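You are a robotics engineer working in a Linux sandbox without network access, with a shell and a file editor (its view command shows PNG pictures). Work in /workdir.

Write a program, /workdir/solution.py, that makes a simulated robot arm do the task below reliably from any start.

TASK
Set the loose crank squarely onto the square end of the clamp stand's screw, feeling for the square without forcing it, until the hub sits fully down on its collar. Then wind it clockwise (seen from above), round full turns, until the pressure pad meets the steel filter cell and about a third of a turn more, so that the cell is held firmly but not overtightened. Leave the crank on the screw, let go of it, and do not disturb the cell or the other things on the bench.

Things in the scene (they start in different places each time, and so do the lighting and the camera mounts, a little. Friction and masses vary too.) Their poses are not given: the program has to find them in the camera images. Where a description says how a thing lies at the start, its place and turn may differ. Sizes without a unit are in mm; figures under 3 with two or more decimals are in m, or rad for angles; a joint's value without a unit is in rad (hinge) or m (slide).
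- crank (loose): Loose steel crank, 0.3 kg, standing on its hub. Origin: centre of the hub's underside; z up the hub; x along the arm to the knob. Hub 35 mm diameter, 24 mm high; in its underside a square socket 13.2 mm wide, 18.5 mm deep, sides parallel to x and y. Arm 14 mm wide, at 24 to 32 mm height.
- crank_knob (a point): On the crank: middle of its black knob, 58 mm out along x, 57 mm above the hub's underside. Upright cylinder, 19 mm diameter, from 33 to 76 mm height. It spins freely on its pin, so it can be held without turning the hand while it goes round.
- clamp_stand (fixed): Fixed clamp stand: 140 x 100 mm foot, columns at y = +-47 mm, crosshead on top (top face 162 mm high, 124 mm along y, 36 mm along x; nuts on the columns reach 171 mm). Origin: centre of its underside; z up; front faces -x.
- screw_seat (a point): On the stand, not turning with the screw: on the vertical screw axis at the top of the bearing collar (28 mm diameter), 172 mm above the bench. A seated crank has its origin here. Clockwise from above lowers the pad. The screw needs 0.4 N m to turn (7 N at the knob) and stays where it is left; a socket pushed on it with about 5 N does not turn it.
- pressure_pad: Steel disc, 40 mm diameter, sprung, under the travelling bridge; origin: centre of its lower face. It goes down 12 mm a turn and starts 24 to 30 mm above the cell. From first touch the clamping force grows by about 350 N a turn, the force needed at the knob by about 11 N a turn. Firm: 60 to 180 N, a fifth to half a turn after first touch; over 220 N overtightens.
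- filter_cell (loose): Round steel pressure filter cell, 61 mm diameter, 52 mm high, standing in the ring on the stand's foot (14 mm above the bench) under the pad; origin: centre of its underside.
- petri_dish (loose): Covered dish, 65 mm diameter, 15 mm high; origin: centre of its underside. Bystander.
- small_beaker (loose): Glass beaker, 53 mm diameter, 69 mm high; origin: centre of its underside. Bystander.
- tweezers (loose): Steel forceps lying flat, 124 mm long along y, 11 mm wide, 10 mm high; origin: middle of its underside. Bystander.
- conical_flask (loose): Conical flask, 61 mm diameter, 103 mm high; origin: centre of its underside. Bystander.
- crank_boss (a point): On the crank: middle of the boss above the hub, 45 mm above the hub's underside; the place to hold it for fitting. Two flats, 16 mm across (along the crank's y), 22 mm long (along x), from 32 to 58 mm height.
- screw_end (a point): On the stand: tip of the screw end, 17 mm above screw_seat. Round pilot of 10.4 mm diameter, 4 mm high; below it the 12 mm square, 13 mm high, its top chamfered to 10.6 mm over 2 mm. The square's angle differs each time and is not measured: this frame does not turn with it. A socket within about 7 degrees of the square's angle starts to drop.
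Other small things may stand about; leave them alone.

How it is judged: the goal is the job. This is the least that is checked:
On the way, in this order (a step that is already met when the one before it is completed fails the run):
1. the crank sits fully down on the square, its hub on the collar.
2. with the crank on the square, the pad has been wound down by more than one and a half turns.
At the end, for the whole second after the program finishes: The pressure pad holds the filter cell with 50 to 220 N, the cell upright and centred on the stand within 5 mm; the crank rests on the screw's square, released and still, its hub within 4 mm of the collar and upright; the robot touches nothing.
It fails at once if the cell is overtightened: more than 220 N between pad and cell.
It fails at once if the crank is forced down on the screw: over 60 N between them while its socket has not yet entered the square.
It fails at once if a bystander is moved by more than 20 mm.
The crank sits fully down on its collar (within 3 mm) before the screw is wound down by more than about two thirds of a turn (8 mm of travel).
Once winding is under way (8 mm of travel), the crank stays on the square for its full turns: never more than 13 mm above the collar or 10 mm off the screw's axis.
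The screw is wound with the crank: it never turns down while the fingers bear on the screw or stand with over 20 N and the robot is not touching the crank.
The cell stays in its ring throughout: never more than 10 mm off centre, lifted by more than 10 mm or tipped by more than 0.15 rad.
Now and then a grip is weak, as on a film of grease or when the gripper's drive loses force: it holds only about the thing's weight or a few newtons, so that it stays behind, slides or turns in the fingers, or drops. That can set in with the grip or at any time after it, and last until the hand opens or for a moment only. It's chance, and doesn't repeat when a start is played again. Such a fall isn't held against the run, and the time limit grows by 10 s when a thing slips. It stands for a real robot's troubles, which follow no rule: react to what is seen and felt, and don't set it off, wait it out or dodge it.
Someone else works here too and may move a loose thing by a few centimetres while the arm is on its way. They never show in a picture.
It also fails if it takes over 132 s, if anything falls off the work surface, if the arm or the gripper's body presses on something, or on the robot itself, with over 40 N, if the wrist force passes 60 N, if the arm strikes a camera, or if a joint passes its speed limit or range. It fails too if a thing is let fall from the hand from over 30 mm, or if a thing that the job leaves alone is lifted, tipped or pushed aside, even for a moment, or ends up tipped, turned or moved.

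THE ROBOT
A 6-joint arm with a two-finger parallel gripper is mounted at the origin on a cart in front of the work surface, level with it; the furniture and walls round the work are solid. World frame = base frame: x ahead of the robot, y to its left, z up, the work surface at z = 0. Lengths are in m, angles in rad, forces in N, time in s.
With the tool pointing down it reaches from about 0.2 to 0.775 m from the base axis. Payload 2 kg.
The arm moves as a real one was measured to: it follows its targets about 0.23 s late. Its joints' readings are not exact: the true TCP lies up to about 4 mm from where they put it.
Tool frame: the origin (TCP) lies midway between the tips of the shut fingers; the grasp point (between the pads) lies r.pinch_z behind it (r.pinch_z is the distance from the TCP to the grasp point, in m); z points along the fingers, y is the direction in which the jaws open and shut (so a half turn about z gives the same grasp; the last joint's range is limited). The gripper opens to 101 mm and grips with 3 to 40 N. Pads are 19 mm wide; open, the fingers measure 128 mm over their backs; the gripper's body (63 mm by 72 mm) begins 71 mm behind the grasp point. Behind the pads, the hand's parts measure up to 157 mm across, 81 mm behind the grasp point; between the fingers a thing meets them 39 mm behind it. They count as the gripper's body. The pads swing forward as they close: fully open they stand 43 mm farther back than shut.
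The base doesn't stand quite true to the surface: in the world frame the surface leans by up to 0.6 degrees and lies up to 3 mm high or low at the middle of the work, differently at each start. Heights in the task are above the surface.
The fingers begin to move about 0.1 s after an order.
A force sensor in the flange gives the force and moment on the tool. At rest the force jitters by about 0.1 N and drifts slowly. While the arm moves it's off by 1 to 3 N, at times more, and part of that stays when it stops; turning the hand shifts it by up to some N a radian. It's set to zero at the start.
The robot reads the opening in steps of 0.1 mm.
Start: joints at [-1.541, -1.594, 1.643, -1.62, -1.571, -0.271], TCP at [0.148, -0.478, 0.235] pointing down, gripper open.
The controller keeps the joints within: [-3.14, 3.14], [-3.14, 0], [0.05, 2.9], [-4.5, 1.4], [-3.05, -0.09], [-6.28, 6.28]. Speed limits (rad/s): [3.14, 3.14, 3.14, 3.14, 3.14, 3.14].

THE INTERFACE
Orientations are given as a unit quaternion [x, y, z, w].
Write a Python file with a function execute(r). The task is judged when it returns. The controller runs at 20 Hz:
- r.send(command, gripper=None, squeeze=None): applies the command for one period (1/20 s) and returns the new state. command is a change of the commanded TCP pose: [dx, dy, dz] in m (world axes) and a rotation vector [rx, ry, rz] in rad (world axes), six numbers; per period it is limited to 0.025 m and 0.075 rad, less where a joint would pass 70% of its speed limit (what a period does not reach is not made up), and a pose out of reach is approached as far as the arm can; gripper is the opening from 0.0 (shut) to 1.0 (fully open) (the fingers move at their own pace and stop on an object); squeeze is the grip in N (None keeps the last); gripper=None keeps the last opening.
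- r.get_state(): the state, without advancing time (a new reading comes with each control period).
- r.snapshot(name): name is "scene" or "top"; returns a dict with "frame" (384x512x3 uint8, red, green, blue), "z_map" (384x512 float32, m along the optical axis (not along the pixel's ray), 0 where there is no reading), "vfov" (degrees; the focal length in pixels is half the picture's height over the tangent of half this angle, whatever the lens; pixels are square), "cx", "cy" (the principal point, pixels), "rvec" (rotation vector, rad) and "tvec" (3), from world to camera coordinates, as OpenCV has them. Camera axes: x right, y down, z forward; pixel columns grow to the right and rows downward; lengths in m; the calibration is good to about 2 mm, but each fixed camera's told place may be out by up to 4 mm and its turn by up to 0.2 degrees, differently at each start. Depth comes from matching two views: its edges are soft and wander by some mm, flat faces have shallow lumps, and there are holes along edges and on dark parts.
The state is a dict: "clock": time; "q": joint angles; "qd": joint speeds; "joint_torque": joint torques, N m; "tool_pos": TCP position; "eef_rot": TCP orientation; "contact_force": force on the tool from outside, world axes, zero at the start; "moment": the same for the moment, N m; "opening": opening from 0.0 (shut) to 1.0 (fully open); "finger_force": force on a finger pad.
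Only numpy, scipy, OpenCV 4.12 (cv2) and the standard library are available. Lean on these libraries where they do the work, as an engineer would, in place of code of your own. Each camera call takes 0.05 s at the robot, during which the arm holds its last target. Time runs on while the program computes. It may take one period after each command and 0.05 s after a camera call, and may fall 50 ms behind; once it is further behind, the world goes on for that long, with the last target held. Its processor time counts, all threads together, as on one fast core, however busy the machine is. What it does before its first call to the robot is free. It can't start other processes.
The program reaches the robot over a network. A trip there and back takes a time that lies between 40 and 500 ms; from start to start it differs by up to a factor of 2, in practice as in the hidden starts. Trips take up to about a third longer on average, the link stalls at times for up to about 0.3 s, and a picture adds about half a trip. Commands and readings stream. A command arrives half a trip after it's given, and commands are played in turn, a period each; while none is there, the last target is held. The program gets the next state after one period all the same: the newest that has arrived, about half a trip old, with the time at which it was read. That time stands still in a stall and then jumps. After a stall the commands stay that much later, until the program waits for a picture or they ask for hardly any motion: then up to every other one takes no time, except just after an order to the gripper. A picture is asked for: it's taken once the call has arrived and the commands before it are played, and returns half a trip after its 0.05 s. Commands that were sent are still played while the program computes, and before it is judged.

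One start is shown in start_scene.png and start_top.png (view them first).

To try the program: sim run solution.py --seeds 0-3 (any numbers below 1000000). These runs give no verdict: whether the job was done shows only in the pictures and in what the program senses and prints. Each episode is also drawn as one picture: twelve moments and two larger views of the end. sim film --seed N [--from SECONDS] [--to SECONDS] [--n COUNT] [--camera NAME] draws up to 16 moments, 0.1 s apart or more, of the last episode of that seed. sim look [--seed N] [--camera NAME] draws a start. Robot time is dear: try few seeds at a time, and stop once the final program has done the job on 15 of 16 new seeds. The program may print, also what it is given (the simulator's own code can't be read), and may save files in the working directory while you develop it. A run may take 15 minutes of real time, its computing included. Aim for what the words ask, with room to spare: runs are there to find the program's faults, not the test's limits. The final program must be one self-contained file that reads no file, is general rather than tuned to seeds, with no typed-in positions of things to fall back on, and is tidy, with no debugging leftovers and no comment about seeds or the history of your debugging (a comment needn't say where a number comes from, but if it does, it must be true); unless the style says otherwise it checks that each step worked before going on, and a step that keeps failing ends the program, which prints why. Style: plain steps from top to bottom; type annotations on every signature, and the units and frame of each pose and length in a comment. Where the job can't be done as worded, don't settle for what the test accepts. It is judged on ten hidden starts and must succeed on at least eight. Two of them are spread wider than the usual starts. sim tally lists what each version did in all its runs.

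View /workdir/start_scene.png

View /workdir/start_top.png

```bash
cd /workdir; ls -la; sim --help; sim run --help; sim look --help; sim film --help; nproc; python3 -V
```

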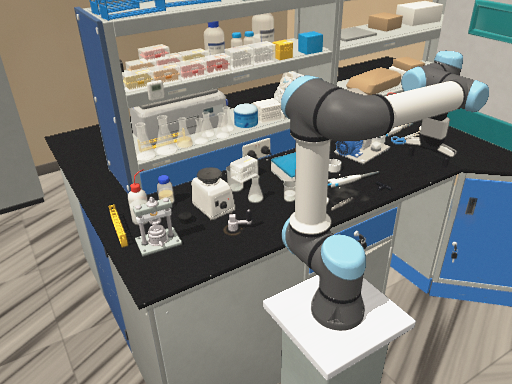

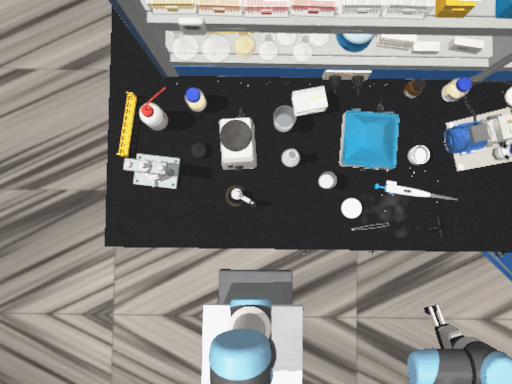

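```text
total 596
drwxr-xr-x  3 agent agent   4096 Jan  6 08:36 .
drwxr-xr-x 23 root  root    4096 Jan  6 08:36 ..
drwxr-xr-x  2 agent agent   4096 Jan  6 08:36 pics
-rw-r--r--  1 agent agent 320597 Jan  1  1970 start_scene.png
-rw-r--r--  1 agent agent 273105 Jan  1  1970 start_top.png
usage: sim [-h] {run,look,film,tally} ...

positional arguments:
  {run,look,film,tally}

options:
  -h, --help            show this help message and exit
usage: sim run [-h] [--seeds SEEDS] [--film] program

positional arguments:
  program

options:
  -h, --help     show this help message and exit
  --seeds SEEDS
  --film
usage: sim look [-h] [--seed SEED] [--camera CAMERA]

options:
  -h, --help       show this help message and exit
  --seed SEED
  --camera CAMERA
usage: sim film [-h] [--seed SEED] [--from START] [--to STOP] [--n N]
                [--camera CAMERA]

options:
  -h, --help       show this help message and exit
  --seed SEED
  --from START
  --to STOP
  --n N
  --camera CAMERA
4
Python 3.13.15
```

```bash
cd /workdir; mkdir -p data; cat > cap.py <<'E'
import numpy as np, pickle, time, os
def execute(r):
    s=r.get_state(); print(s, r.pinch_z, [a for a in dir(r) if not a.startswith('_')])
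    d={'top':[], 'scene':[]}
    for i in range(3):
        for n in d:
            d[n].append(r.snapshot(n)); print(n, r.get_state()['clock'])
    k=len(os.listdir('data'))
    pickle.dump(d,open(f'data/c{k}.pkl','wb'))
    for n in d: print({k:v for k,v in d[n][0].items() if k not in('frame','z_map')})
E
sim run cap.py --seeds 0-7; ls data pics
```

```text
seed 0: ran (3.62 s)
  peaks (forces smoothed over 0.04 s; joint_speed as a share of its limit): {'wrist_N': 0.05, 'joint_speed': 0.0}
  printed:
    {'clock': 0.0, 'q': array([-1.541304, -1.5939  ,  1.6434  , -1.6203  , -1.5708  , -0.271308]), 'qd': array([ 0.00079035, -0.00074922, -0.00170239, -0.00098849, -0.00152519,
            0.00040621]), 'joint_torque': array([-4.62614479e-02, -2.09015662e+01, -2.25117313e+01, -2.45279850e+00,
           -8.87768403e-03,  1.90661767e-02]), 'tool_pos': array([ 0.14814498, -0.47754205,  0.23499387]), 'eef_rot': array([ 8.05072883e-01, -5.93175904e-01, -3.13275173e-07,  2.57838642e-06]), 'contact_force': array([0., 0., 0.]), 'moment': array([-5.97932999e-05, -8.41310832e-04,  5.08917672e-04]), 'finger_force': 0.0, 'opening': 1.0003174603174603} 0.015 ['Unreachable', 'get_state', 'pinch_z', 'send', 'snapshot']
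    top 0.2667
    scene 0.6583
    top 1.0583
    scene 1.4417
    top 1.8333
    scene 2.2083
    {'vfov': 45.29447409545568, 'cx': 263.07777213837596, 'cy': 191.17728907522346, 'rvec': array([ 2.19544817, -2.18668202,  0.05690956]), 'tvec': array([-0.00453367,  0.53190383,  1.44030041])}
    {'vfov': 45.24031339064788, 'cx': 249.6232244682157, 'cy': 192.72268007907445, 'rvec': array([ 1.12627214, -2.10780712,  1.14742635]), 'tvec': array([0.24192781, 0.33184889, 1.30820326])}
seed 1: ran (4.32 s)
  peaks (forces smoothed over 0.04 s; joint_speed as a share of its limit): {'wrist_N': 0.03, 'joint_speed': 0.0}
  printed:
    {'clock': 0.0, 'q': array([-1.541304, -1.5939  ,  1.6434  , -1.6203  , -1.5708  , -0.271296]), 'qd': array([-4.29737628e-04,  5.22558111e-04, -1.53393879e-03, -7.06452286e-06,
            1.99546114e-03,  1.42375935e-03]), 'joint_torque': array([  0.23523324, -21.20936319, -22.4724466 ,  -2.43589974,
             0.05798572,   0.04436102]), 'tool_pos': array([ 0.14814498, -0.47754205,  0.23499387]), 'eef_rot': array([ 8.05069324e-01, -5.93180735e-01, -3.13259702e-07,  2.57838830e-06]), 'contact_force': array([0., 0., 0.]), 'moment': array([0.00975127, 0.00650047, 0.00367439]), 'finger_force': 0.0, 'opening': 1.0003174603174603} 0.015 ['Unreachable', 'get_state', 'pinch_z', 'send', 'snapshot']
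    top 0.35
    scene 0.8417
    top 1.3583
    scene 1.8583
    top 2.3417
    scene 2.8667
    {'vfov': 45.29447409545568, 'cx': 263.07777213837596, 'cy': 191.17728907522346, 'rvec': array([ 2.19215265, -2.23472443,  0.03495663]), 'tvec': array([-0.01334409,  0.4991772 ,  1.45100577])}
    {'vfov': 45.24031339064788, 'cx': 249.6232244682157, 'cy': 192.72268007907445, 'rvec': array([ 1.17951914, -2.08694615,  1.15509918]), 'tvec': array([0.27513522, 0.34885386, 1.30339911])}
seed 2: ran (4.7 s)
  peaks (forces smoothed over 0.04 s; joint_speed as a share of its limit): {'wrist_N': 0.02, 'joint_speed': 0.0}
  printed:
    {'clock': 0.0, 'q': array([-1.541292, -1.5939  ,  1.6434  , -1.6203  , -1.5708  , -0.271296]), 'qd': array([-0.00069047, -0.00083473,  0.00121979,  0.00080708,  0.00166475,
           -0.00154837]), 'joint_torque': array([-1.08504229e-01, -2.09515377e+01, -2.25174834e+01, -2.45620841e+00,
           -7.91040053e-03, -3.42164485e-02]), 'tool_pos': array([ 0.14815071, -0.47754027,  0.23499387]), 'eef_rot': array([ 8.05072883e-01, -5.93175904e-01, -3.13244232e-07,  2.57839018e-06]), 'contact_force': array([0., 0., 0.]), 'moment': array([-0.00014969,  0.00141665,  0.00106828]), 'finger_force': 0.0, 'opening': 1.0003174603174603} 0.015 ['Unreachable', 'get_state', 'pinch_z', 'send', 'snapshot']
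    top 0.3833
    scene 0.9667
    top 1.5333
    scene 2.1083
    top 2.675
    scene 3.225
    {'vfov': 45.29447409545568, 'cx': 263.07777213837596, 'cy': 191.17728907522346, 'rvec': array([ 2.15646097, -2.22082337,  0.04861915]), 'tvec': array([2.38079809e-04, 5.15259851e-01, 1.46223278e+00])}
    {'vfov': 45.24031339064788, 'cx': 249.6232244682157, 'cy': 192.72268007907445, 'rvec': array([ 1.16991863, -2.0900554 ,  1.15404168]), 'tvec': array([0.23712738, 0.341704  , 1.31233133])}
seed 3: ran (3.89 s)
  peaks (forces smoothed over 0.04 s; joint_speed as a share of its limit): {'wrist_N': 0.03, 'joint_speed': 0.0}
  printed:
    {'clock': 0.0, 'q': array([-1.541304, -1.5939  ,  1.6434  , -1.6203  , -1.5708  , -0.271296]), 'qd': array([-0.00112764,  0.00057863,  0.00056709,  0.00119537, -0.00096764,
           -0.000542  ]), 'joint_torque': array([-2.50585507e-01, -2.12009824e+01, -2.25154395e+01, -2.39496795e+00,
            6.43204399e-04, -6.76114263e-03]), 'tool_pos': array([ 0.14814498, -0.47754205,  0.23499387]), 'eef_rot': array([ 8.05069324e-01, -5.93180735e-01, -3.13259702e-07,  2.57838830e-06]), 'contact_force': array([0., 0., 0.]), 'moment': array([-0.00767663,  0.00120237,  0.00585209]), 'finger_force': 0.0, 'opening': 1.0003174603174603} 0.015 ['Unreachable', 'get_state', 'pinch_z', 'send', 'snapshot']
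    top 0.2917
    scene 0.7333
    top 1.1583
    scene 1.5917
    top 2.025
    scene 2.4667
    {'vfov': 45.29447409545568, 'cx': 263.07777213837596, 'cy': 191.17728907522346, 'rvec': array([ 2.17912663, -2.20701718,  0.04691867]), 'tvec': array([-0.00724635,  0.51069322,  1.45765764])}
    {'vfov': 45.24031339064788, 'cx': 249.6232244682157, 'cy': 192.72268007907445, 'rvec': array([ 1.19553502, -2.06571587,  1.17239554]), 'tvec': array([0.24999664, 0.35273083, 1.30699436])}
seed 4: ran (3.99 s)
  peaks (forces smoothed over 0.04 s; joint_speed as a share of its limit): {'wrist_N': 0.02, 'joint_speed': 0.0}
  printed:
    {'clock': 0.0, 'q': array([-1.541304, -1.5939  ,  1.6434  , -1.6203  , -1.5708  , -0.271296]), 'qd': array([-0.00018931,  0.00048431, -0.00031946, -0.00090255, -0.00079994,
            0.00012276]), 'joint_torque': array([  0.18690682, -21.34297872, -22.50474182,  -2.42238748,
            -0.03710616,  -0.02599335]), 'tool_pos': array([ 0.14814498, -0.47754205,  0.23499387]), 'eef_rot': array([ 8.05069324e-01, -5.93180735e-01, -3.13259702e-07,  2.57838830e-06]), 'contact_force': array([0., 0., 0.]), 'moment': array([ 0.00136178, -0.00254697,  0.01191858]), 'finger_force': 0.0, 'opening': 1.0003174603174603} 0.015 ['Unreachable', 'get_state', 'pinch_z', 'send', 'snapshot']
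    top 0.3333
    scene 0.7833
    top 1.25
    scene 1.675
    top 2.1333
    scene 2.5667
    {'vfov': 45.29447409545568, 'cx': 263.07777213837596, 'cy': 191.17728907522346, 'rvec': array([ 2.16470475, -2.23367951,  0.06820586]), 'tvec': array([-0.00877815,  0.53925763,  1.43651253])}
    {'vfov': 45.24031339064788, 'cx': 249.6232244682157, 'cy': 192.72268007907445, 'rvec': array([ 1.18316182, -2.10140713,  1.16028189]), 'tvec': array([0.25720732, 0.35210481, 1.32600859])}
seed 5: ran (3.77 s)
  peaks (forces smoothed over 0.04 s; joint_speed as a share of its limit): {'wrist_N': 0.02, 'joint_speed': 0.0}
  printed:
    {'clock': 0.0, 'q': array([-1.541304, -1.5939  ,  1.6434  , -1.6203  , -1.5708  , -0.271308]), 'qd': array([ 0.0008816 ,  0.00194397,  0.00033811, -0.00263179,  0.00142373,
           -0.00011367]), 'joint_torque': array([-9.96333697e-02, -2.10031586e+01, -2.25802626e+01, -2.41842815e+00,
           -6.01006430e-02,  2.22348925e-02]), 'tool_pos': array([ 0.14814498, -0.47754205,  0.23499387]), 'eef_rot': array([ 8.05072883e-01, -5.93175904e-01, -3.13275173e-07,  2.57838642e-06]), 'contact_force': array([0., 0., 0.]), 'moment': array([-0.01147033, -0.00403424, -0.00097858]), 'finger_force': 0.0, 'opening': 1.0003174603174603} 0.015 ['Unreachable', 'get_state', 'pinch_z', 'send', 'snapshot']
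    top 0.2917
    scene 0.6833
    top 1.1167
    scene 1.5333
    top 1.9417
    scene 2.35
    {'vfov': 45.29447409545568, 'cx': 263.07777213837596, 'cy': 191.17728907522346, 'rvec': array([ 2.1658986 , -2.20684386,  0.06354496]), 'tvec': array([-0.00851254,  0.52236416,  1.45801402])}
    {'vfov': 45.24031339064788, 'cx': 249.6232244682157, 'cy': 192.72268007907445, 'rvec': array([ 1.14821098, -2.07220899,  1.16297925]), 'tvec': array([0.27856889, 0.36011331, 1.30359664])}
seed 6: ran (3.58 s)
  peaks (forces smoothed over 0.04 s; joint_speed as a share of its limit): {'wrist_N': 0.03, 'joint_speed': 0.0}
  printed:
    {'clock': 0.0, 'q': array([-1.541304, -1.5939  ,  1.6434  , -1.6203  , -1.5708  , -0.271296]), 'qd': array([-0.00128281,  0.00184738, -0.00035439, -0.00086967, -0.00090449,
            0.00065233]), 'joint_torque': array([ 1.40908188e-01, -2.11990903e+01, -2.25070852e+01, -2.38390663e+00,
            5.33872403e-02,  2.14454697e-02]), 'tool_pos': array([ 0.14814498, -0.47754205,  0.23499387]), 'eef_rot': array([ 8.05069324e-01, -5.93180735e-01, -3.13259702e-07,  2.57838830e-06]), 'contact_force': array([0., 0., 0.]), 'moment': array([ 0.00141873, -0.00767613,  0.00529297]), 'finger_force': 0.0, 'opening': 1.0003174603174603} 0.015 ['Unreachable', 'get_state', 'pinch_z', 'send', 'snapshot']
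    top 0.2667
    scene 0.6417
    top 1.025
    scene 1.4
    top 1.775
    scene 2.175
    {'vfov': 45.29447409545568, 'cx': 263.07777213837596, 'cy': 191.17728907522346, 'rvec': array([ 2.22120446, -2.1708188 ,  0.04054912]), 'tvec': array([-0.03564905,  0.51110042,  1.47073972])}
    {'vfov': 45.24031339064788, 'cx': 249.6232244682157, 'cy': 192.72268007907445, 'rvec': array([ 1.14428496, -2.10364212,  1.15257973]), 'tvec': array([0.2762618 , 0.36155726, 1.32076896])}
seed 7: ran (3.48 s)
  peaks (forces smoothed over 0.04 s; joint_speed as a share of its limit): {'wrist_N': 0.03, 'joint_speed': 0.0}
  printed:
    {'clock': 0.0, 'q': array([-1.541304, -1.5939  ,  1.6434  , -1.6203  , -1.5708  , -0.271308]), 'qd': array([-7.45568290e-04,  1.06063812e-04,  9.32924095e-05, -1.37672518e-04,
            9.20974698e-04, -1.09860853e-03]), 'joint_torque': array([ -0.19851109, -20.89430521, -22.5618472 ,  -2.3489228 ,
            -0.04954541,  -0.06622469]), 'tool_pos': array([ 0.14814498, -0.47754205,  0.23499387]), 'eef_rot': array([ 8.05072883e-01, -5.93175904e-01, -3.13275173e-07,  2.57838642e-06]), 'contact_force': array([0., 0., 0.]), 'moment': array([ 0.00904574, -0.00315296, -0.00835197]), 'finger_force': 0.0, 'opening': 1.0003174603174603} 0.015 ['Unreachable', 'get_state', 'pinch_z', 'send', 'snapshot']
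    top 0.2583
    scene 0.6
    top 0.975
    scene 1.3417
    top 1.7083
    scene 2.0833
    {'vfov': 45.29447409545568, 'cx': 263.07777213837596, 'cy': 191.17728907522346, 'rvec': array([ 2.19146905, -2.22773068,  0.06574299]), 'tvec': array([-0.03252118,  0.50736477,  1.43948554])}
    {'vfov': 45.24031339064788, 'cx': 249.6232244682157, 'cy': 192.72268007907445, 'rvec': array([ 1.13939454, -2.06813179,  1.16955899]), 'tvec': array([0.24760499, 0.35831377, 1.30562374])}
8 run
data:
c0.pkl
c1.pkl
c2.pkl
c3.pkl
c4.pkl
c5.pkl
c6.pkl
c7.pkl

pics:
```

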